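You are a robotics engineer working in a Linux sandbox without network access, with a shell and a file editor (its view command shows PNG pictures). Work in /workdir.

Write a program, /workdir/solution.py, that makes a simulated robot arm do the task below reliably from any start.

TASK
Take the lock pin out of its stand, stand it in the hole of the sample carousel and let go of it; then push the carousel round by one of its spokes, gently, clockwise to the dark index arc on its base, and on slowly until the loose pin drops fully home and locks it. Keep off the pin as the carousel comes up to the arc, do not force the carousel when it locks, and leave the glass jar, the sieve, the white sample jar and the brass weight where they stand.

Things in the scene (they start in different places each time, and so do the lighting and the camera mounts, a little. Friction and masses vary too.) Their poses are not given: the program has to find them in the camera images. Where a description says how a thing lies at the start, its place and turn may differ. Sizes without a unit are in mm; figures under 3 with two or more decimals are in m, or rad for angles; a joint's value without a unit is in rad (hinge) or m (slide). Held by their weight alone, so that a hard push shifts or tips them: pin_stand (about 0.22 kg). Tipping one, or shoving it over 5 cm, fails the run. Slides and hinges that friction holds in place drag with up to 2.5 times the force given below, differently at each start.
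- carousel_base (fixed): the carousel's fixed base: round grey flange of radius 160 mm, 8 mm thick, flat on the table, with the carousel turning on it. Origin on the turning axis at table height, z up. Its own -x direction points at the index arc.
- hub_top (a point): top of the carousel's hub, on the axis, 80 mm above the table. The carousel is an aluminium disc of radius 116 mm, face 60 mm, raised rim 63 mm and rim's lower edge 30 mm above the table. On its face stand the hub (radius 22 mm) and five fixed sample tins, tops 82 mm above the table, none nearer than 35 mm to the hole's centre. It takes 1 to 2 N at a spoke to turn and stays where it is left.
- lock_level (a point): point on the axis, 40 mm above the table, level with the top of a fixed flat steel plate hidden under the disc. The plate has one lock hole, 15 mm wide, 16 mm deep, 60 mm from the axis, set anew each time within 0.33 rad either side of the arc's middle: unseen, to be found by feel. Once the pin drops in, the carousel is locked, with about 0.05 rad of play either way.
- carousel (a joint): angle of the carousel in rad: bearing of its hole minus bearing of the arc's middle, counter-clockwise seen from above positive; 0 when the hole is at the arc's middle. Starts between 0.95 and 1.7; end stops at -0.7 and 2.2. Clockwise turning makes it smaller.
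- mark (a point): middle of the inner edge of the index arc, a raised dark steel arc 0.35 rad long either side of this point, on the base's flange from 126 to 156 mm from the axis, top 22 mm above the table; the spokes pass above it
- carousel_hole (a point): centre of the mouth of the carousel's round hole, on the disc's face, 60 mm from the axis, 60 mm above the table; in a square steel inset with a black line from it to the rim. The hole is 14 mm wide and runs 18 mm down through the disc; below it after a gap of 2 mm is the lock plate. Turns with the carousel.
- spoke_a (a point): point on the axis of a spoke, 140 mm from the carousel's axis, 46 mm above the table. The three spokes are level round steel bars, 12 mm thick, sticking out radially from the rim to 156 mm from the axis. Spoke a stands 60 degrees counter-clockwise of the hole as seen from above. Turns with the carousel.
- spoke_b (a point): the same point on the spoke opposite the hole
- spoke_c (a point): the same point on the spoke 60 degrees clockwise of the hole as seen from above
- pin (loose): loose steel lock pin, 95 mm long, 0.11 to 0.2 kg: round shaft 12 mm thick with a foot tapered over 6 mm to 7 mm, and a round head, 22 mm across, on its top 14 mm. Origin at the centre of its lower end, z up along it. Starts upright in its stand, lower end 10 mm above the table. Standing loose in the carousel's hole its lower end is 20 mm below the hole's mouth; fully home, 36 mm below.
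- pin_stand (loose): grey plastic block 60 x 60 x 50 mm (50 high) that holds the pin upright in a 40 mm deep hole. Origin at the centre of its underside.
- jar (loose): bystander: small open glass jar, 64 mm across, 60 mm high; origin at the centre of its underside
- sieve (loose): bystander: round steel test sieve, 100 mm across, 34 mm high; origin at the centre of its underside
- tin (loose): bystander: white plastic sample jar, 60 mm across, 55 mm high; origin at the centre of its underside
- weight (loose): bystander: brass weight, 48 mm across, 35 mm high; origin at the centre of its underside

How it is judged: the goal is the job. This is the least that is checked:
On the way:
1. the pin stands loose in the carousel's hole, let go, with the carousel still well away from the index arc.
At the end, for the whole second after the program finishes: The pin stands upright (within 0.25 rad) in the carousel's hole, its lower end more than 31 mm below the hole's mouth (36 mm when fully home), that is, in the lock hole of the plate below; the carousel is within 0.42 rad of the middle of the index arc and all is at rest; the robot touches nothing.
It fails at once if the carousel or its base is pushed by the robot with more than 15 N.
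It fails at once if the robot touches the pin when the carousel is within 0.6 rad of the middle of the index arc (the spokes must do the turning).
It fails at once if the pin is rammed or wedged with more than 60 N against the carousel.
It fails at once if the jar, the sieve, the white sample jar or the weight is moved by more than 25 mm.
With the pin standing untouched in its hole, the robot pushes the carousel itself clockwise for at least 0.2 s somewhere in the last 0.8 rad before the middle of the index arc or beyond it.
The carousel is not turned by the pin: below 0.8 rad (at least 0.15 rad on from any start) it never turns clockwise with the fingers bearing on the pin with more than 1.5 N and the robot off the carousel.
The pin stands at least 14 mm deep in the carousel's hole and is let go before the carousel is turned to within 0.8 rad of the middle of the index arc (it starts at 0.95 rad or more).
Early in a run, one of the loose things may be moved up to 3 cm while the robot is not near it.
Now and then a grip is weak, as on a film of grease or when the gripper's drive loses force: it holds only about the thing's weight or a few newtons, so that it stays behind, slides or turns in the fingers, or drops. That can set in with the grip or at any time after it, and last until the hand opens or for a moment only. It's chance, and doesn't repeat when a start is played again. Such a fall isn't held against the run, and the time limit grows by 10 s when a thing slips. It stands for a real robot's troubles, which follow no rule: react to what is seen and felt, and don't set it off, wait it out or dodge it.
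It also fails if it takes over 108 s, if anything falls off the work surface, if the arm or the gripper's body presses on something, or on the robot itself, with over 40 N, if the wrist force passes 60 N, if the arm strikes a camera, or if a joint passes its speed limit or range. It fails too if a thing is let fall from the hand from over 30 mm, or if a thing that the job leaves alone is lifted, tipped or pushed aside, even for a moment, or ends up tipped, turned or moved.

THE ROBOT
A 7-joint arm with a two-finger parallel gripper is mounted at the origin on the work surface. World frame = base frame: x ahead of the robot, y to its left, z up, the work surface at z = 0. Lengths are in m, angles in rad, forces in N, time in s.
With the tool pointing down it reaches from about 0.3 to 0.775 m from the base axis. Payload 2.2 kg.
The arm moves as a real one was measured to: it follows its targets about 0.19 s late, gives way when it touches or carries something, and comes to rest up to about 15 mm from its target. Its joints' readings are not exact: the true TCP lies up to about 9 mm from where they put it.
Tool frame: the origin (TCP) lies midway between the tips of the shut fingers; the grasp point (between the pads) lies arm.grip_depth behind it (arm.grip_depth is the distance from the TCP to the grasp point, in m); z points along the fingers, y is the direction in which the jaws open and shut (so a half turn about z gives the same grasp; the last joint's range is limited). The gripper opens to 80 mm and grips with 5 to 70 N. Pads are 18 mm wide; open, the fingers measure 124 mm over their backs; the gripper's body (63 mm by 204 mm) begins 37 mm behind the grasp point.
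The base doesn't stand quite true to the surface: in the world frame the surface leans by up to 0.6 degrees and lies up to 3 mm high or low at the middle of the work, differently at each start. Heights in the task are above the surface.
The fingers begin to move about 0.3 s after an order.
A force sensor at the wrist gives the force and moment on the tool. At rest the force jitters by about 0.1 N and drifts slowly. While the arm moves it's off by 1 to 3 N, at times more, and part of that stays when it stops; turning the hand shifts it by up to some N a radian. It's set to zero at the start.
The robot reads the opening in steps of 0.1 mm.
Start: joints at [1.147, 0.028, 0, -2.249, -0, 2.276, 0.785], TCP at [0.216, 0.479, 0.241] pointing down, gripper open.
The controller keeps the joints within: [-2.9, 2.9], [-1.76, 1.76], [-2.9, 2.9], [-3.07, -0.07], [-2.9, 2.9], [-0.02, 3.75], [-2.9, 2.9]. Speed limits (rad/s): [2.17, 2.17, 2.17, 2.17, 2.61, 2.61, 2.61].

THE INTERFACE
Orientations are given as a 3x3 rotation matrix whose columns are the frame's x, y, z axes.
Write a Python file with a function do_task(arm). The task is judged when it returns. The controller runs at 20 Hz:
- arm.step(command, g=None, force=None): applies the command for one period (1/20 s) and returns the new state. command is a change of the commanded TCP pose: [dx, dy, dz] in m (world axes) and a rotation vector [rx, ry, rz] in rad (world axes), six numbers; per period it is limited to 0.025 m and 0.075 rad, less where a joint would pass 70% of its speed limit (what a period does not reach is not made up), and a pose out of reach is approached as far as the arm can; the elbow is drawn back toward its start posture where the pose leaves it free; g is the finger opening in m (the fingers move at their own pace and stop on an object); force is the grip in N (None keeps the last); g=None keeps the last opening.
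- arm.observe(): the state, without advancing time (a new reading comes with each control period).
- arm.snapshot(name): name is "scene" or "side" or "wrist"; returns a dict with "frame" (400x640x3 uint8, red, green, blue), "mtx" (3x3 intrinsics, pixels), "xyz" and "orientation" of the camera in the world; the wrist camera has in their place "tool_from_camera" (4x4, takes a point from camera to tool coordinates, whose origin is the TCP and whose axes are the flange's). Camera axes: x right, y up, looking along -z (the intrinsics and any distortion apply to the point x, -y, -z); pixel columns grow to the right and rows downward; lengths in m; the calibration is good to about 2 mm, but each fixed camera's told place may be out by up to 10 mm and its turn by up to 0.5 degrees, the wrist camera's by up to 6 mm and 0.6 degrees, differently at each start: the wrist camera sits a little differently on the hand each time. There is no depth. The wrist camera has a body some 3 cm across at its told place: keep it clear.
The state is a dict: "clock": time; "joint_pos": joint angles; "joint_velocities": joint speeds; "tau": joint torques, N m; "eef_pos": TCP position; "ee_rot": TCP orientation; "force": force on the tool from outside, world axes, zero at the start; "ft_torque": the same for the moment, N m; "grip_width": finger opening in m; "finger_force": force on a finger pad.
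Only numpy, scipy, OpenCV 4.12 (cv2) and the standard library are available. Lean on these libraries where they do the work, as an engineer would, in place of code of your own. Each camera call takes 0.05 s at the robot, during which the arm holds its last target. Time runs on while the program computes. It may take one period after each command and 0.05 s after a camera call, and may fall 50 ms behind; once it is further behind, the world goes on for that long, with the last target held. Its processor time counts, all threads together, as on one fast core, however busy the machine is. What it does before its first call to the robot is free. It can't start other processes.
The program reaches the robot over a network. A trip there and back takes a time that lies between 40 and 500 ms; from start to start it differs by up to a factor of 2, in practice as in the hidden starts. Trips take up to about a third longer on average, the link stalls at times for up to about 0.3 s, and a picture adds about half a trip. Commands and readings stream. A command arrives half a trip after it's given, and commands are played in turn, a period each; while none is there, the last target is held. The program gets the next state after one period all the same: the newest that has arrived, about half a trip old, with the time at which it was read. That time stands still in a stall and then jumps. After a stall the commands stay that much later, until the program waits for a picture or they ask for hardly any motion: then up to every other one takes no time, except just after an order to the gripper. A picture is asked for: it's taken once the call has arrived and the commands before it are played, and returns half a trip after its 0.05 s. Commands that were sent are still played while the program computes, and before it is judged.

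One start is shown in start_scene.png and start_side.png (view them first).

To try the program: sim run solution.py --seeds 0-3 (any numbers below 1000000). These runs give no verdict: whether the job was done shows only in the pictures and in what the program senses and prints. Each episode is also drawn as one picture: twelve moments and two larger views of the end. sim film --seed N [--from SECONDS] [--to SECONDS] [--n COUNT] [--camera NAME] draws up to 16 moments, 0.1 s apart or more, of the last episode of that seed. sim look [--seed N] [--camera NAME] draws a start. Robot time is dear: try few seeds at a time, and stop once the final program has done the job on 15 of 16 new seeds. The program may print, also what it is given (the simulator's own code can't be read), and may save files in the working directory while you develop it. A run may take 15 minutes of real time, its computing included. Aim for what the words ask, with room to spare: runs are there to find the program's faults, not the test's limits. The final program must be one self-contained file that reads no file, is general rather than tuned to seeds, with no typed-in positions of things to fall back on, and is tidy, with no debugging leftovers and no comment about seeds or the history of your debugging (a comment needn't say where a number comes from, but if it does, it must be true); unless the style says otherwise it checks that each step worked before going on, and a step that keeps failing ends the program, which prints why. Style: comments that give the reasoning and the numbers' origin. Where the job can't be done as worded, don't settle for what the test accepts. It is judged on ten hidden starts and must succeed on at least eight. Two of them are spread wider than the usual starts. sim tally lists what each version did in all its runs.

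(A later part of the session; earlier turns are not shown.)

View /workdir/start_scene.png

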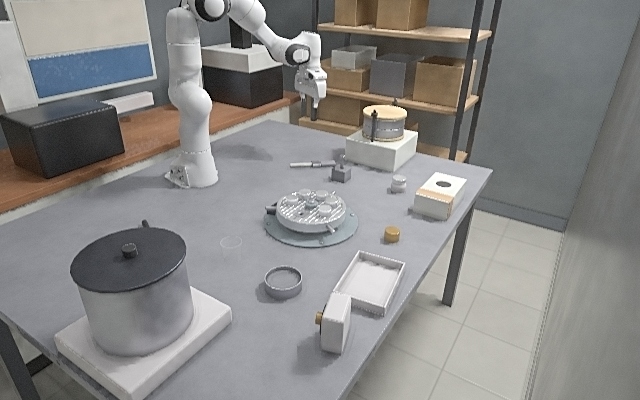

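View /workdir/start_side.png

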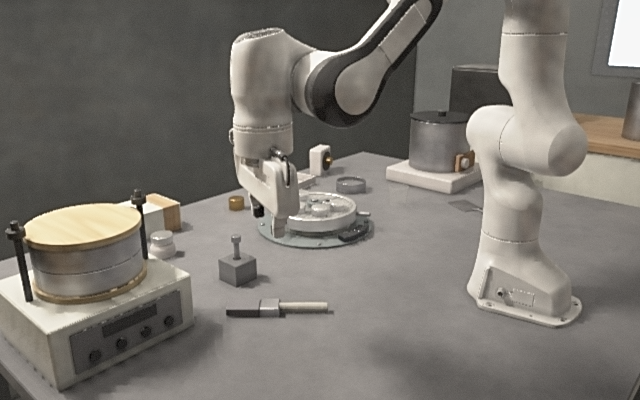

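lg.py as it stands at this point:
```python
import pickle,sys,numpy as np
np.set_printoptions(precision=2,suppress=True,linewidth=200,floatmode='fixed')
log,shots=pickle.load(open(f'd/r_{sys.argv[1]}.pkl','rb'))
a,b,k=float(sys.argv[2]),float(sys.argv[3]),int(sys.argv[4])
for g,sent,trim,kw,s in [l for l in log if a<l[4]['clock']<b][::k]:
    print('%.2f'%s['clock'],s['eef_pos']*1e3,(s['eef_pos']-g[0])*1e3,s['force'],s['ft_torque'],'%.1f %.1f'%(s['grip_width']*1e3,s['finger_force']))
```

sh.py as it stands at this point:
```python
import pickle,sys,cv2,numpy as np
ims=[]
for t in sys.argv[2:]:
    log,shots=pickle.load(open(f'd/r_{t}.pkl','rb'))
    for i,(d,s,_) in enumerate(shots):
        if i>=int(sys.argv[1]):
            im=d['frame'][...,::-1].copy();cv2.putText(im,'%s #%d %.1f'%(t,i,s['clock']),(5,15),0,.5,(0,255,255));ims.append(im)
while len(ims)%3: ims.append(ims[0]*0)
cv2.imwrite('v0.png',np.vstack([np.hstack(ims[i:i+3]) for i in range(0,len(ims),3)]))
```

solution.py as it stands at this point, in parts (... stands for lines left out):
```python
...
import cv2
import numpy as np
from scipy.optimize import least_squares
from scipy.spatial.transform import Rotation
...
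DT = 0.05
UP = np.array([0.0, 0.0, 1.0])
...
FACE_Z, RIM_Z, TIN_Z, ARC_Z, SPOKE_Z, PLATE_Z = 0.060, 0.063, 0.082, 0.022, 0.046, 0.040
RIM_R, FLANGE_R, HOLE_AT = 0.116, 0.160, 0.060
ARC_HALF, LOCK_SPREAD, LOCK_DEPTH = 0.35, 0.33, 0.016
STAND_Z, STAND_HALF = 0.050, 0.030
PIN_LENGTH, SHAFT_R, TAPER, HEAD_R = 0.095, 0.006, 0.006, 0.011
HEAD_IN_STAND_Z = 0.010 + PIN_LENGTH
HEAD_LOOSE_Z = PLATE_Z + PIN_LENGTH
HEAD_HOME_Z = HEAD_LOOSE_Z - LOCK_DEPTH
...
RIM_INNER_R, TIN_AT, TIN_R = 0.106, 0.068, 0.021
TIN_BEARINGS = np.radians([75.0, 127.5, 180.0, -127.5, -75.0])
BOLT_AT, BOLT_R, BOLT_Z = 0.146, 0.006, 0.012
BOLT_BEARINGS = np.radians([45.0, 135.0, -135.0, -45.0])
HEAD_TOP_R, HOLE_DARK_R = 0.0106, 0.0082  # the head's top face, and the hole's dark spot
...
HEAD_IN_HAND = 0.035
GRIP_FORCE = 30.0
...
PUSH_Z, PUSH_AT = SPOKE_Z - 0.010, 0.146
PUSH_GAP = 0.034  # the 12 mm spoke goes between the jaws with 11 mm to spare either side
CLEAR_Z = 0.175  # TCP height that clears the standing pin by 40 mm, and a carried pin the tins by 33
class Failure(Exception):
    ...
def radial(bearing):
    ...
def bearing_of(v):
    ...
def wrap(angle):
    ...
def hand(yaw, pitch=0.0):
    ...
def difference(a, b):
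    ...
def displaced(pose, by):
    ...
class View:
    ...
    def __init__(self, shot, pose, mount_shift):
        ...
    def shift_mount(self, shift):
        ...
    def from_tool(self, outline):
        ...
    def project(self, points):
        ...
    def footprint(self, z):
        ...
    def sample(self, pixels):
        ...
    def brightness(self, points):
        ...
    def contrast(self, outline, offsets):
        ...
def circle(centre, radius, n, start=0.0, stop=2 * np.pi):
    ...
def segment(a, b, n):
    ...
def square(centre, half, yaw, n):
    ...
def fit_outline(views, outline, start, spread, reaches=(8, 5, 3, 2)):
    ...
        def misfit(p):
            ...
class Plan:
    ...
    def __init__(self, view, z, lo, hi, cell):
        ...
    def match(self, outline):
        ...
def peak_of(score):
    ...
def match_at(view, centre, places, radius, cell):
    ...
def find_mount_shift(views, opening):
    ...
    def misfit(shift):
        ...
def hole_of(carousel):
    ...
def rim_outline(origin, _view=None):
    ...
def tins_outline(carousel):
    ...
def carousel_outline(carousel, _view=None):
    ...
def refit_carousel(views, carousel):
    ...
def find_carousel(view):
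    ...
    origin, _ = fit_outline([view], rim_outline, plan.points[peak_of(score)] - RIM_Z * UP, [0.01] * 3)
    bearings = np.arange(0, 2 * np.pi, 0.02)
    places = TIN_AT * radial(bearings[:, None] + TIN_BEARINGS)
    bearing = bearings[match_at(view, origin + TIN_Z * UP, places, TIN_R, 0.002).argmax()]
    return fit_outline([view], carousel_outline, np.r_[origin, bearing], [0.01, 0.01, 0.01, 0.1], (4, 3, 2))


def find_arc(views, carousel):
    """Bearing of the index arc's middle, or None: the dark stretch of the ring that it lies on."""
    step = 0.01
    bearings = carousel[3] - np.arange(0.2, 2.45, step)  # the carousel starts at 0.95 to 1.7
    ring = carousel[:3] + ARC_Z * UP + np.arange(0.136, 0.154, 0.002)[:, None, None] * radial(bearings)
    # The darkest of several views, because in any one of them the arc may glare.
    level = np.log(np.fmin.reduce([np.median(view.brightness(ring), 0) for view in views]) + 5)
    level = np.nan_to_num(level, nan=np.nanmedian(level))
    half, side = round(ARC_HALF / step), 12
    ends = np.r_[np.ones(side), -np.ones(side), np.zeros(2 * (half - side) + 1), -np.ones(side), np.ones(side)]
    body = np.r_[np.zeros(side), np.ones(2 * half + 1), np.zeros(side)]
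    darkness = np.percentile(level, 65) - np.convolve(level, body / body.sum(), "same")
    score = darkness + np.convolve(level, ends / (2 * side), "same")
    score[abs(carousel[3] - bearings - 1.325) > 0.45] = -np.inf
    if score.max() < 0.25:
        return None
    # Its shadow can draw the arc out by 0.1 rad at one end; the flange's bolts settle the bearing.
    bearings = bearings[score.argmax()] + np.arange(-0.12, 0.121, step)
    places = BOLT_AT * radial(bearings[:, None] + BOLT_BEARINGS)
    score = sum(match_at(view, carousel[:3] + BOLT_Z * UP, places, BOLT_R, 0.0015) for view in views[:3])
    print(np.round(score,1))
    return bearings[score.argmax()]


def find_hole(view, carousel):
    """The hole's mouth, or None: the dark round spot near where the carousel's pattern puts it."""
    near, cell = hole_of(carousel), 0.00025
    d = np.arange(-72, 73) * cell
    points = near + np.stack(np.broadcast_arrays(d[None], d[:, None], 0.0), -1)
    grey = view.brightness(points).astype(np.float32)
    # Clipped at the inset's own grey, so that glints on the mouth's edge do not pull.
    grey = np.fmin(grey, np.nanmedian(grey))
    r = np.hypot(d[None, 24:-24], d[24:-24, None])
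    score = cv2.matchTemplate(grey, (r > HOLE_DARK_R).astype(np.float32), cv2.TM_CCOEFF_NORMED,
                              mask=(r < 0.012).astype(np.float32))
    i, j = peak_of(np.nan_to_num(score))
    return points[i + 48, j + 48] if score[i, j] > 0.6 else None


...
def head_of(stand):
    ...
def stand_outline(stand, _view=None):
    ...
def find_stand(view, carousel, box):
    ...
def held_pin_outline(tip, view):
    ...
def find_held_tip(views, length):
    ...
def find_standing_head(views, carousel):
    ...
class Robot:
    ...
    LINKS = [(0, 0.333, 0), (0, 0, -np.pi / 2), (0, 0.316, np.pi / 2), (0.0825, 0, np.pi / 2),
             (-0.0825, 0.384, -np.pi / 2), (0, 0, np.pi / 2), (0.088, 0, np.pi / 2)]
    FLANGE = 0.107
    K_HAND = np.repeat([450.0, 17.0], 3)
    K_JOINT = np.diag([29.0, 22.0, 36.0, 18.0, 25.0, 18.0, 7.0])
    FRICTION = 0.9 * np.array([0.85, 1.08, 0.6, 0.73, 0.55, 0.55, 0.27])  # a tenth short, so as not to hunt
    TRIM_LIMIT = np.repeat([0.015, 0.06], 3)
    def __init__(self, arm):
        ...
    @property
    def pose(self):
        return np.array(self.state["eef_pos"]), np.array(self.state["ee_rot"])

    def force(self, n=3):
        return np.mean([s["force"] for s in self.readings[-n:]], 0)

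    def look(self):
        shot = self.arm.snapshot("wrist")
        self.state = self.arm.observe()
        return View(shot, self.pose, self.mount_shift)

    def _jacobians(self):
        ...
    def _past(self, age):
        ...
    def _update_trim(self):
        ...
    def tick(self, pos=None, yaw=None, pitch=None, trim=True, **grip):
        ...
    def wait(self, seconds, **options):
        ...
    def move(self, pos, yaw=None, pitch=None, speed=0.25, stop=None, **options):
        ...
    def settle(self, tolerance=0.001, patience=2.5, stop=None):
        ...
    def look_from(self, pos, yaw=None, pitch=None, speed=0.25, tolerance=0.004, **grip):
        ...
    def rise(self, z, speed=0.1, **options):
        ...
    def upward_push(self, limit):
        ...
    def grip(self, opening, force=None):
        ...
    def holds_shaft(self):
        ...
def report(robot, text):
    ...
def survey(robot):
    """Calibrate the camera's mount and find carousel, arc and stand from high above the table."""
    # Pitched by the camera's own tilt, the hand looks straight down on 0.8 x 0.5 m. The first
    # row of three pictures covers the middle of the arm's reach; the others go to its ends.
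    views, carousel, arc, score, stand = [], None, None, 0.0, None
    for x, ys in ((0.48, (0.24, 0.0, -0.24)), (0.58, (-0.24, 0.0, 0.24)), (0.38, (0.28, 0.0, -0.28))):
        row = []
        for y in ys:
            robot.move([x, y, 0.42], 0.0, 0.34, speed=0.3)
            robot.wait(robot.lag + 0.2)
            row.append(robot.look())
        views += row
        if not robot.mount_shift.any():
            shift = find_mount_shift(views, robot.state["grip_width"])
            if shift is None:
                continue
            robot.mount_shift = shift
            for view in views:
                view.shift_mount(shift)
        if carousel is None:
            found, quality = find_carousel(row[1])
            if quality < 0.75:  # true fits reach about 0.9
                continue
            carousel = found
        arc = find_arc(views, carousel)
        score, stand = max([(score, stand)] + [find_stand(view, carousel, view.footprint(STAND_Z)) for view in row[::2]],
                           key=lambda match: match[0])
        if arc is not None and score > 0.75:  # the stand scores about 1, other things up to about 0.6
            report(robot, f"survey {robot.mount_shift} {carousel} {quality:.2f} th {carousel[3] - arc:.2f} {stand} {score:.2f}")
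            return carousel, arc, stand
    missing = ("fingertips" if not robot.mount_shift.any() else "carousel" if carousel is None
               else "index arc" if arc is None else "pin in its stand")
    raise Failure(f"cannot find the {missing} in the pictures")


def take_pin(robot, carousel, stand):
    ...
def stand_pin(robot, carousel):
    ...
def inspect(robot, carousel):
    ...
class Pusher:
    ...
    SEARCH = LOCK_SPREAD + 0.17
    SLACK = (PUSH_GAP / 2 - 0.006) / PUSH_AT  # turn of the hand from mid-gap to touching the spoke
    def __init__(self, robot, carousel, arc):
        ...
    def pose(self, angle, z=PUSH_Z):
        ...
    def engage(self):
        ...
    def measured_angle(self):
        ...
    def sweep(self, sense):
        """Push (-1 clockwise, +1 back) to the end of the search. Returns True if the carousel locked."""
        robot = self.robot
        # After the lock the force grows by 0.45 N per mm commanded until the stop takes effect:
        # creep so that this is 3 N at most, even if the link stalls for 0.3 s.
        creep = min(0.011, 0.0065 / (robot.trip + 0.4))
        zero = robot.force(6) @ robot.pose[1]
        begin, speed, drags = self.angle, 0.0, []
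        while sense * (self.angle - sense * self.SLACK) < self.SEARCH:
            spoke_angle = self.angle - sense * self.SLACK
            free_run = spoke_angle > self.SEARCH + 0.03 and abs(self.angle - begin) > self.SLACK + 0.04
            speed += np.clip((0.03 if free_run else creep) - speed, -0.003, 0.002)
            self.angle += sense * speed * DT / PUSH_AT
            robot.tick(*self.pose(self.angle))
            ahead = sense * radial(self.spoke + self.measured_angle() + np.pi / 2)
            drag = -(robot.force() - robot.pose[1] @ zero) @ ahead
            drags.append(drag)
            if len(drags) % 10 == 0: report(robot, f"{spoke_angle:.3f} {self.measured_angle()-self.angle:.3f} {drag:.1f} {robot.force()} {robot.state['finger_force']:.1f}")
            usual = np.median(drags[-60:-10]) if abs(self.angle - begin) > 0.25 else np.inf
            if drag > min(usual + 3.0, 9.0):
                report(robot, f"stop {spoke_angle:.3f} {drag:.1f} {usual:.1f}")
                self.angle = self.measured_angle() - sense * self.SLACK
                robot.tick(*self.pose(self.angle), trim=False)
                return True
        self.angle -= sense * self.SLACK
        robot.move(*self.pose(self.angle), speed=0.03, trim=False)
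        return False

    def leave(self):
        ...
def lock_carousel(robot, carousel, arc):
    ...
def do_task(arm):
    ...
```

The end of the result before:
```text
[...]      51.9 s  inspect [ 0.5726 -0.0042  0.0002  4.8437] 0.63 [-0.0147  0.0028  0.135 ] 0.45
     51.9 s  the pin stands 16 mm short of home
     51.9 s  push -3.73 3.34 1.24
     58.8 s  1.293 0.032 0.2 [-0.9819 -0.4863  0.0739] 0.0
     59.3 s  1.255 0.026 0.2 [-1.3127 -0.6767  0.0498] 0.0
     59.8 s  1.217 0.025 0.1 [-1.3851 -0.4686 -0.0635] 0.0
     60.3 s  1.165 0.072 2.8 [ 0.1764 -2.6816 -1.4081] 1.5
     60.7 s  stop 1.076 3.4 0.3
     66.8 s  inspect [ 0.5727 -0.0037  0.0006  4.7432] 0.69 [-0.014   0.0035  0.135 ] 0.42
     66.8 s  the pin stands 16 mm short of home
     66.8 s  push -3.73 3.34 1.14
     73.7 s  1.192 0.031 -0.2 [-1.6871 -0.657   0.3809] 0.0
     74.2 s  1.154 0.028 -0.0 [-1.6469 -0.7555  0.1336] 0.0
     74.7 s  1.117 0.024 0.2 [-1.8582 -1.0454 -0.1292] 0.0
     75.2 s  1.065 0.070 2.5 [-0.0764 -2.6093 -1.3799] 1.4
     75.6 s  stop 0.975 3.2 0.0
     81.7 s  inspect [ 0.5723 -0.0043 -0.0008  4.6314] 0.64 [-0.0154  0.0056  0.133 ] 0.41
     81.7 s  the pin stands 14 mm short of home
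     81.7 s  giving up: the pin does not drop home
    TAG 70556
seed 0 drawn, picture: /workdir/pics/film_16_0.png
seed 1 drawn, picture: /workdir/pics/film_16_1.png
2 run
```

```bash
cd /workdir; python3 lg.py 58222 44.9 47.5 1; python3 - <<'E'
s=open('solution.py').read()
a=s.index('def find_arc');b=s.index('def find_hole')
s=s[:a]+'''def find_arc(views, carousel):
    """Bearing of the index arc's middle, or None.

    Shadows and glare blur the arc's ends, so the bearing comes from the four flange bolts. These
    repeat every quarter turn, but the carousel starts within a narrower range, 0.95 to 1.7.
    """
    bearings = carousel[3] - np.arange(0.8, 1.85, 0.01)
    places = BOLT_AT * radial(bearings[:, None] + BOLT_BEARINGS)
    score = sum(match_at(view, carousel[:3] + BOLT_Z * UP, places, BOLT_R, 0.0015) for view in views)
    arc = bearings[score.argmax()]

    def grey(offsets):
        ring = np.arange(0.136, 0.154, 0.002)[:, None, None] * radial(arc + offsets)
        return np.nanmedian([view.brightness(carousel[:3] + ARC_Z * UP + ring) for view in views])

    on, beside = np.linspace(-ARC_HALF, ARC_HALF, 30), np.linspace(ARC_HALF, 2 * ARC_HALF, 15)
    print(score.max(), np.median(score), grey(on), grey(np.r_[-beside, beside]))
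    return arc if score.max() > 2 * np.median(score) and grey(on) < 0.9 * grey(np.r_[-beside, beside]) else None


'''+s[b:]
s=s.replace("arc = find_arc(views, carousel)","arc = find_arc(row, carousel) if arc is None else arc")
a=s.index('        zero = robot.force(6) @');b=s.index('        self.angle -= sense * self.SLACK')
s=s[:a]+'''        zero = robot.force(6) @ robot.pose[1]  # the wrist sensor's offset turns with the hand
        speed, contact_at, drags = 0.0, None, []
        while sense * (self.angle - sense * self.SLACK) < self.SEARCH:
            before_arc = self.angle + self.SLACK > self.SEARCH + 0.03
            speed += np.clip((0.028 if before_arc and contact_at is not None else creep) - speed, -0.003, 0.002)
            self.angle += sense * speed * DT / PUSH_AT
            robot.tick(*self.pose(self.angle))
            at = self.measured_angle()
            # The pad's reading is the mean of both pads', and free of the wrist sensor's drift.
            drag = 2 * np.mean([s["finger_force"] for s in robot.readings[-2:]])
            wrist = sense * (robot.pose[1] @ zero - robot.force()) @ radial(self.spoke + at + np.pi / 2)
            if contact_at is None and drag > 0.5:
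                contact_at = at
            if contact_at is not None and abs(at - contact_at) > 0.02:
                drags.append(drag)
            # Turning takes 5 N at most. Locked means 2.5 N over what it has taken of late.
            usual = np.median(drags[-70:-12]) if len(drags) > 24 else np.inf
            if len(robot.readings) % 20 == 0: report(robot, f"{at-sense*self.SLACK:.3f} {at-self.angle:.3f} {drag:.1f} {wrist:.1f}")
            if drag > min(np.inf if before_arc else usual + 2.5, 8.0) or wrist > 10.0:
                report(robot, f"stop {at-sense*self.SLACK:.3f} {drag:.1f} {wrist:.1f} {usual:.1f}")
                self.angle = at - sense * self.SLACK
                robot.tick(*self.pose(self.angle), trim=False)
                return True
'''+s[b:]
open('solution.py','w').write(s)
E
python3 t2.py | sed 's/np.float..//g' | head -16|cut -c1-170; python3 sh.py 11 58222
```

View /workdir/v0.png

```text
44.94 [ 655.73 -207.18   37.09] [ 5.53  1.83 -1.92] [-3.32 -0.17 -0.34] [-0.06  0.13  0.01] 34.0 0.0
44.99 [ 655.22 -207.38   37.25] [ 5.54  1.79 -1.76] [-3.31 -0.31 -0.05] [-0.06  0.11  0.00] 34.0 0.0
45.04 [ 654.70 -207.58   37.43] [ 5.56  1.74 -1.57] [-3.33 -0.33  0.24] [-0.06  0.11  0.01] 34.0 0.0
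45.09 [ 654.18 -207.79   37.63] [ 5.57  1.68 -1.38] [-3.72 -0.62 -0.10] [-0.09  0.13  0.01] 34.0 0.0
45.14 [ 653.66 -208.00   37.84] [ 5.57  1.62 -1.17] [-3.78 -0.57  0.14] [-0.07  0.10  0.01] 34.0 0.0
45.19 [ 653.15 -208.20   38.05] [ 5.59  1.57 -0.96] [-3.44 -0.59  0.02] [-0.07  0.12  0.03] 34.0 0.0
45.24 [ 652.63 -208.38   38.26] [ 5.60  1.53 -0.75] [-3.68 -0.59  0.18] [-0.07  0.10  0.00] 34.0 0.0
45.30 [ 652.02 -208.59   38.47] [ 5.53  1.47 -0.54] [-3.80  0.06 -0.23] [-0.05  0.12  0.01] 34.0 0.0
45.34 [ 651.59 -208.73   38.60] [ 5.63  1.46 -0.41] [-3.52  0.16 -0.02] [-0.05  0.11  0.00] 34.0 0.0
45.35 [ 651.49 -208.74   38.59] [ 6.06  1.59 -0.42] [-3.49 -0.22  0.06] [-0.06  0.11  0.02] 34.0 0.0
45.45 [ 650.43 -209.06   38.84] [ 5.53  1.41 -0.16] [-3.59 -0.42 -0.11] [-0.06  0.11  0.01] 34.0 0.0
45.49 [ 650.01 -209.16   38.93] [ 5.64  1.44 -0.08] [-3.60 -0.56  0.05] [-0.06  0.13 -0.00] 34.0 0.0
45.55 [ 649.37 -209.33   38.99] [ 5.54  1.41 -0.02] [-3.58 -0.45  0.01] [-0.05  0.12  0.01] 34.0 0.0
45.59 [ 648.93 -209.44   39.05] [5.64 1.43 0.04] [-3.36 -0.20  0.09] [-0.07  0.12  0.00] 34.0 0.0
45.65 [ 648.30 -209.59   39.07] [5.64 1.43 0.06] [-3.43  0.09 -0.10] [-0.07  0.11  0.00] 34.0 0.0
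45.70 [ 647.82 -209.71   39.10] [5.89 1.48 0.09] [-2.13  0.40 -0.44] [ 0.04 -0.15 -0.00] 34.0 0.9
45.74 [ 647.85 -209.65   39.13] [6.74 1.73 0.12] [-1.91  0.26 -0.57] [-0.03 -0.18  0.01] 34.0 0.7
45.79 [ 647.87 -209.59   39.08] [7.69 2.00 0.07] [-1.95  0.21  0.00] [-0.01 -0.17  0.00] 34.0 0.8
45.84 [ 647.84 -209.56   39.04] [8.69 2.25 0.04] [-1.49  0.32 -0.29] [ 0.01 -0.23  0.02] 34.0 0.9
45.89 [ 647.85 -209.47   39.05] [9.83 2.58 0.04] [-1.15  0.30 -0.61] [ 0.00 -0.33  0.02] 34.1 1.1
45.94 [ 647.83 -209.42   39.02] [11.03  2.87  0.02] [-0.65  0.58 -0.91] [-0.01 -0.38  0.01] 34.1 1.2
46.00 [ 647.73 -209.37   38.99] [12.26  3.17 -0.02] [-0.64  0.50 -0.70] [ 0.03 -0.39  0.03] 34.1 1.2
46.04 [ 647.54 -209.41   38.97] [13.49  3.39 -0.04] [-0.37  0.44 -0.69] [ 0.02 -0.37  0.02] 34.1 1.2
46.09 [ 647.15 -209.50   38.98] [14.57  3.55 -0.03] [-0.68  0.33 -0.39] [ 0.03 -0.37  0.02] 34.1 1.2
46.14 [ 646.55 -209.63   38.95] [15.46  3.66 -0.06] [-0.48  0.65 -0.23] [ 0.03 -0.39  0.01] 34.1 1.2
46.19 [ 645.79 -209.83   38.94] [16.18  3.68 -0.07] [-0.84  0.24 -0.46] [ 0.04 -0.36  0.01] 34.1 1.2
46.25 [ 644.72 -210.12   38.93] [16.60  3.60 -0.07] [-0.50  0.53 -0.37] [ 0.05 -0.36  0.01] 34.1 1.2
46.29 [ 643.85 -210.33   38.93] [17.22  3.58 -0.07] [-0.08  0.47 -0.99] [ 0.06 -0.40  0.02] 34.1 1.3
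46.34 [ 642.81 -210.59   38.93] [17.67  3.49 -0.07] [-0.28  0.77 -1.32] [ 0.07 -0.46  0.01] 34.1 1.4
46.40 [ 641.56 -210.86   38.93] [17.91  3.38 -0.08] [ 0.06  0.97 -0.85] [ 0.06 -0.46  0.03] 34.1 1.4
46.44 [ 640.61 -211.09   38.92] [-11.66  -2.70  -0.09] [ 0.29  1.10 -1.15] [ 0.06 -0.47  0.03] 34.1 1.4
46.50 [ 639.20 -211.38   38.91] [-13.07  -2.99  -0.10] [ 0.13  0.93 -1.25] [ 0.07 -0.48  0.01] 34.1 1.4
46.54 [ 638.14 -211.60   38.93] [-14.14  -3.22  -0.08] [ 0.24  0.84 -0.59] [ 0.08 -0.50  0.03] 34.1 1.4
46.59 [ 636.78 -211.88   38.91] [-15.49  -3.50  -0.10] [0.91 0.35 0.16] [ 0.06 -0.51  0.01] 34.1 1.4
46.64 [ 635.40 -212.16   38.90] [-16.87  -3.77  -0.10] [ 0.71  0.83 -0.36] [ 0.07 -0.48  0.03] 34.1 1.4
46.69 [ 634.02 -212.39   38.92] [-18.25  -4.01  -0.09] [-0.14  0.44 -0.76] [ 0.01 -0.47 -0.04] 34.1 1.4
46.74 [ 633.50 -212.48   39.02] [-18.77  -4.10   0.01] [-1.38 -0.97 -0.53] [-0.24 -0.22 -0.05] 34.1 0.6
46.80 [ 634.20 -212.31   39.54] [-18.07  -3.92   0.53] [-3.71  0.01  0.23] [-0.10  0.16 -0.04] 34.0 0.0
46.85 [ 636.17 -211.55   40.62] [-16.10  -3.16   1.61] [-3.53  0.36 -0.28] [-0.10  0.20  0.02] 34.0 0.0
46.90 [ 639.79 -210.31   42.05] [-12.48  -1.92   3.04] [-3.23  0.54  0.64] [-0.07  0.16  0.04] 34.0 0.0
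46.95 [ 644.05 -208.97   43.31] [-8.22 -0.58  4.30] [-2.85  1.02 -0.27] [-0.02  0.08  0.02] 34.0 0.0
47.00 [ 647.70 -207.97   44.01] [-4.57  0.42  5.00] [-2.84  0.50  0.24] [-0.03  0.02  0.01] 34.0 0.0
47.05 [ 650.28 -207.45   44.07] [-1.99  0.94  4.68] [-3.23  0.02  0.51] [-0.03  0.06  0.02] 34.0 0.0
47.09 [ 651.64 -207.38   43.69] [-0.63  1.01  3.19] [-3.29  0.60  1.09] [-0.04  0.07  0.01] 34.0 0.0
47.14 [ 652.47 -207.57   42.99] [0.19 0.82 0.60] [-4.83  0.16  2.02] [-0.06  0.45  0.03] 34.0 0.8
47.20 [ 652.48 -207.71   42.12] [ 0.21  0.68 -2.89] [-4.68 -0.14  0.87] [-0.10  0.37  0.02] 34.0 0.6
47.24 [ 652.51 -207.72   41.68] [ 0.24  0.67 -6.33] [-4.75 -0.15  0.95] [-0.11  0.38  0.03] 34.0 0.6
47.29 [ 652.52 -207.75   41.41] [ 0.25  0.63 -9.60] [-4.82 -0.19  1.23] [-0.11  0.39  0.04] 34.0 0.6
47.34 [ 652.48 -207.73   41.35] [  0.21   0.65 -12.66] [-4.82 -0.12  1.22] [-0.10  0.36  0.02] 34.0 0.6
47.39 [ 652.49 -207.75   41.35] [  0.22   0.64 -15.66] [-4.84 -0.10  1.32] [-0.09  0.34  0.01] 34.0 0.5
47.45 [ 652.53 -207.76   41.48] [  0.26   0.62 -18.52] [-4.89 -0.01  0.42] [-0.09  0.36  0.03] 34.0 0.6
47.49 [ 652.54 -207.77   41.70] [  0.27   0.61 -21.31] [-4.80 -0.35 -0.62] [-0.13  0.33  0.04] 34.0 0.5
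3.8375833 0.7694353 66.47621 105.73547
54454 [ 0.0025 -0.0026  0.0018] [ 0.612  -0.0691  0.0021  4.0161] [((4.02), (0.86)), ((4.02), (0.91)), ((4.02), (0.92))] 1.3800000000000008 [(1.015003), (0.5378013), (0.5
5.1789837 0.8556691 78.17682 102.85692
73205 [0.0017 0.0035 0.0007] [ 0.5752 -0.0041 -0.0006  4.9536] [((4.95), (0.91)), ((4.95), (0.94)), ((4.95), (0.86))] 1.3600000000000003 [(0.6077658), (0.62590116), (1.05
4.3483443 0.8958169 60.591965 116.14956
52620 [ 0.0035 -0.0013 -0.0007] [ 0.5682  0.0158 -0.0012  3.8855] [((3.88), (0.86)), ((3.89), (0.92)), ((3.96), (0.45))] 1.1600000000000001 [(1.116487), (0.6500957), (0.5
4.5516386 0.8028334 41.915165 89.00503
75451 [-0.0014 -0.0011  0.0023] [ 0.5845 -0.1084 -0.002   4.7227] [((4.71), (0.85)), ((4.72), (0.9)), ((4.73), (0.88))] 1.5000000000000009 [(0.93705916), (0.52308905), (0
4.4819975 0.6009182 55.069443 78.54741
22567 [-0.0016 -0.0008 -0.0049] [0.5687 0.1125 0.001  4.3315] [((4.33), (0.96)), ((4.33), (0.95)), ((1.25), (0.73))] 1.6000000000000005 [(0.53754246), (0.88581645), (0.95
4.656454 0.68360376 64.6383 107.17734
95316 [-0.0048 -0.0021 -0.0032] [ 0.6007  0.0333 -0.0001  3.908 ] [((3.9), (0.84)), ((3.91), (0.96)), ((3.91), (0.9))] 0.9900000000000002 [(0.55774003), (0.61414343), (0.
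4.6838655 0.7825028 56.348427 106.602036
36459 [-0.0009 -0.0026  0.0039] [0.5935 0.0669 0.0017 4.4772] [((4.48), (0.93)), ((4.48), (0.95)), ((4.48), (0.88))] 1.4700000000000006 [(0.58442587), (0.83132416), (1.01
4.166584 0.6286254 39.320198 65.45873
60453 [-0.0008  0.0012  0.001 ] [0.5885 0.1325 0.0012 4.4236] [((4.42), (0.9)), ((4.42), (0.91)), ((3.06), (0.53))] 1.5600000000000005 [(0.65236616), (0.9434892), (1.0497
```

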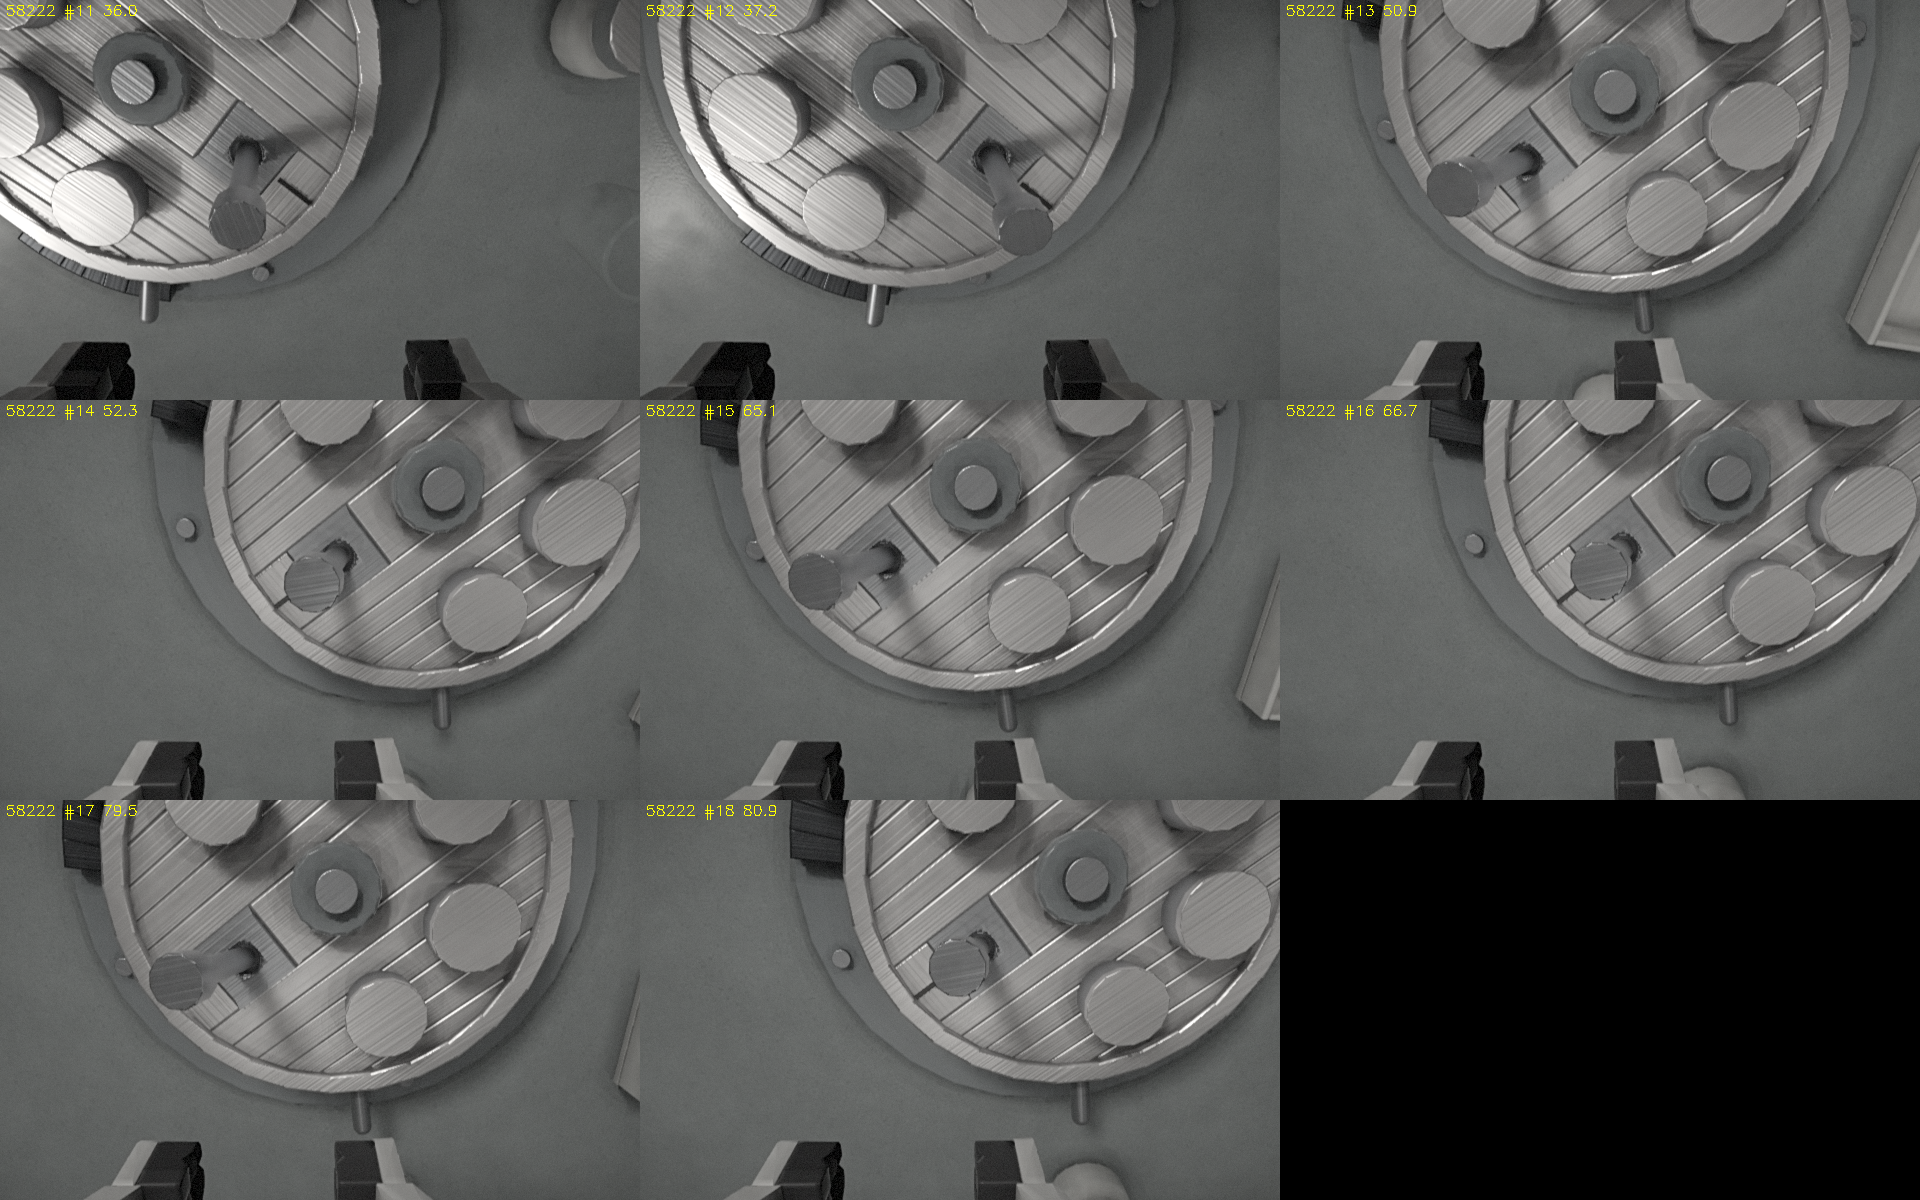

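```bash
cd /workdir; python3 - <<'E'
s=open('solution.py').read()
s=s.replace("    print(score.max(), np.median(score), grey(on), grey(np.r_[-beside, beside]))\n","")
s=s.replace('''    def look(self):''','''    def contact_meter(self):
        """A function giving the force on the tool beyond the present one, even while the hand turns.

        Part of the sensor's offset (some 5 N) turns with the hand; it is fitted to all readings so far.
        """
        turns = np.array([s["ee_rot"] for s in self.readings])
        forces = np.array([s["force"] for s in self.readings])
        offset = np.linalg.lstsq((turns - turns.mean(0))[:, :2, :2].reshape(-1, 2),
                                 (forces - forces.mean(0))[:, :2].ravel(), rcond=None)[0]
        zero = self.force(6) - self.pose[1][:, :2] @ offset
        return lambda: self.force() - self.pose[1][:, :2] @ offset - zero

    def look(self):''')
s=s.replace("        zero = robot.force(6) @ robot.pose[1]  # the wrist sensor's offset turns with the hand\n","        contact = robot.contact_meter()\n")
s=s.replace("wrist = sense * (robot.pose[1] @ zero - robot.force()) @","wrist = -sense * contact() @")
s=s.replace('''                self.angle = at - sense * self.SLACK
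                robot.tick(*self.pose(self.angle), trim=False)
''','''                self.angle = at + sense * self.SLACK
                robot.tick(*self.pose(at - sense * self.SLACK / 2), trim=False)
''').replace("self.angle = at + sense * self.SLACK","self.angle = at - sense * self.SLACK")
open('solution.py','w').write(s)
E
cat solution.py rec.py > run.py; sim run run.py --seeds 0-2
```

```text
seed 0: ran (64.28 s, 1.13 s of it while the program computed)
  peaks (forces smoothed over 0.04 s; joint_speed as a share of its limit): {'wrist_N': 6.99, 'joint_speed': 0.39}
  printed:
      8.3 s  survey [ 0.0025 -0.0026  0.0018] [ 0.6133 -0.0705  0.0022  4.0156] 0.90 th 1.36 [ 0.4359  0.3688  0.0022  0.2094 -0.002   0.    ] 1.07
     14.0 s  stand [ 0.4323  0.3664  0.0023  0.2928 -0.0004 -0.0012] 0.69 0.56
     26.9 s  [ 0.6081 -0.0684  0.0028  4.0198] 0.66 tip [ 0.0005 -0.0007  0.06  ] 0.91 hole [-0.0005 -0.0008  0.    ]
     31.7 s  reached 0.0230 [-0.0007  0.     -0.023 ] [ 4.3047 -5.1705 -0.2687]
     37.1 s  inspect [ 0.6087 -0.0691  0.003   4.0196] 0.71 [-0.0105 -0.0091  0.135 ] 0.50
     37.1 s  push 3.70 -3.34 1.36
     44.8 s  1.421 0.040 0.0 -0.1
     45.8 s  1.357 0.056 1.7 1.5
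     46.8 s  1.247 0.129 2.8 2.8
     47.8 s  1.056 0.130 2.7 2.9
     48.8 s  0.862 0.128 2.6 3.1
     49.8 s  0.672 0.130 2.7 3.0
     50.7 s  0.526 0.085 2.7 2.9
     51.8 s  0.456 0.090 2.6 3.0
     52.8 s  0.386 0.095 2.9 3.3
     53.8 s  0.314 0.099 3.1 3.1
     54.8 s  0.234 0.094 2.8 2.4
     55.8 s  0.159 0.094 2.8 2.8
     56.8 s  0.099 0.110 4.4 4.2
     57.0 s  stop 0.096 5.4 5.0 2.8
     62.6 s  inspect [ 0.6095 -0.0702  0.0029  2.7547] 0.68 [0.0014 0.0091 0.119 ] 0.58
     62.6 s  done: the pin is home and the carousel locked
    TAG 58222
seed 1: ran (69.27 s, 1.06 s of it while the program computed)
  peaks (forces smoothed over 0.04 s; joint_speed as a share of its limit): {'wrist_N': 6.45, 'joint_speed': 0.44}
  printed:
      9.0 s  survey [0.0017 0.0035 0.0007] [ 0.5763 -0.0039 -0.0024  4.9511] 0.92 th 1.36 [ 0.5494 -0.3094 -0.0024  1.3614  0.002   0.    ] 1.07
     14.1 s  stand [ 0.5462 -0.3094 -0.002   1.3184  0.0003  0.0054] 0.72 0.58
     26.0 s  [ 0.5717 -0.0022  0.0002  4.9652] 0.52 tip [ 0.0008 -0.0006  0.06  ] 0.84 hole [-0.001  0.     0.   ]
     31.9 s  reached 0.0228 [ 0.     -0.0004 -0.0228] [-5.1207 -0.3107 -0.3393]
     38.2 s  inspect [ 0.5718 -0.0036 -0.0004  4.9529] 0.67 [ 0.0007 -0.0007  0.137 ] 0.52
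     38.2 s  push -3.74 3.34 1.36
     45.6 s  1.439 0.031 0.0 -0.0
     46.6 s  1.366 0.035 1.3 0.7
     47.6 s  1.256 0.104 2.7 2.6
     48.6 s  1.063 0.104 2.6 2.2
     49.6 s  0.874 0.107 2.6 1.9
     50.6 s  0.688 0.112 2.6 2.4
     51.6 s  0.536 0.078 2.5 2.1
     52.6 s  0.473 0.091 2.6 2.1
     53.6 s  0.404 0.097 2.5 1.9
     54.6 s  0.330 0.099 2.5 2.2
     55.6 s  0.257 0.100 2.5 1.9
     56.6 s  0.184 0.103 2.6 2.2
     57.6 s  0.112 0.106 2.6 2.0
     58.6 s  0.038 0.108 2.4 2.1
     59.6 s  -0.036 0.109 2.4 1.9
     60.6 s  -0.110 0.111 2.3 2.6
     61.5 s  stop -0.150 4.9 4.9 2.4
     67.6 s  inspect [ 0.5744 -0.0013  0.001   3.473 ] 0.73 [-0.0049  0.0112  0.115 ] 0.52
     67.6 s  done: the pin is home and the carousel locked
    TAG 70556
seed 2: ran (88.41 s, 1.3 s of it while the program computed)
  peaks (forces smoothed over 0.04 s; joint_speed as a share of its limit): {'wrist_N': 5.0, 'joint_speed': 0.43}
  printed:
      8.5 s  survey [ 0.0036 -0.0013 -0.0006] [ 0.5695  0.018  -0.0026  3.8805] 0.95 th 1.14 [ 0.6051  0.3591 -0.0026  0.2094  0.002   0.002 ] 1.10
     14.9 s  stand [ 0.6008  0.359   0.0062  0.1518  0.0004 -0.0023] 0.72 0.55
     28.1 s  [ 0.5649  0.0198 -0.0014  3.8885] 0.63 tip [ 0.0004 -0.0005  0.06  ] 0.85 hole [-0.0002 -0.0005  0.    ]
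     32.8 s  reached 0.0164 [ 0.0009  0.0003 -0.0164] [-3.2167 -1.0281  3.6365]
     38.3 s  inspect [ 0.5659  0.0186 -0.0011  3.8867] 0.61 [-0.0035 -0.      0.135 ] 0.46
     38.3 s  push 3.79 -3.34 1.15
     45.2 s  1.223 0.002 0.0 0.2
     46.2 s  1.186 0.035 0.0 0.4
     47.2 s  1.125 0.074 1.2 1.5
     48.2 s  0.959 0.100 1.5 2.1
     49.2 s  0.765 0.098 1.5 1.5
     50.2 s  0.572 0.081 1.6 1.9
     51.2 s  0.469 0.053 1.3 1.4
     52.2 s  0.400 0.059 1.2 2.0
     53.2 s  0.328 0.063 1.3 1.6
     54.2 s  0.254 0.065 1.4 1.5
     55.2 s  0.180 0.066 1.4 1.6
     56.2 s  0.105 0.066 1.4 1.7
     57.2 s  0.028 0.065 1.5 1.6
     58.2 s  -0.048 0.064 1.5 1.2
     59.2 s  -0.124 0.063 1.5 1.2
     60.2 s  -0.201 0.061 1.2 0.8
     61.2 s  -0.277 0.060 1.2 1.5
     62.2 s  -0.353 0.061 1.3 1.1
     63.2 s  -0.427 0.061 1.5 1.0
     70.1 s  inspect [0.5659 0.0189 0.0002 2.2917] 0.58 [0.0077 0.0133 0.135 ] 0.51
     70.1 s  the pin stands 16 mm short of home
     70.1 s  push 3.79 -3.34 -0.45
     76.9 s  -0.522 -0.030 0.0 -0.0
     77.9 s  -0.461 -0.045 1.6 1.5
     78.9 s  -0.381 -0.040 1.4 1.5
     79.9 s  -0.309 -0.044 1.3 1.1
     80.9 s  -0.255 -0.065 3.1 3.1
     81.1 s  stop -0.251 3.9 3.8 1.3
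     86.8 s  inspect [ 0.5666  0.0178 -0.0001  2.4958] 0.66 [-0.0105 -0.0077  0.113 ] 0.48
     86.8 s  done: the pin is home and the carousel locked
    TAG 22745
seed 0 drawn, picture: /workdir/pics/film_19_0.png
seed 1 drawn, picture: /workdir/pics/film_19_1.png
seed 2 drawn, picture: /workdir/pics/film_19_2.png
3 run
```

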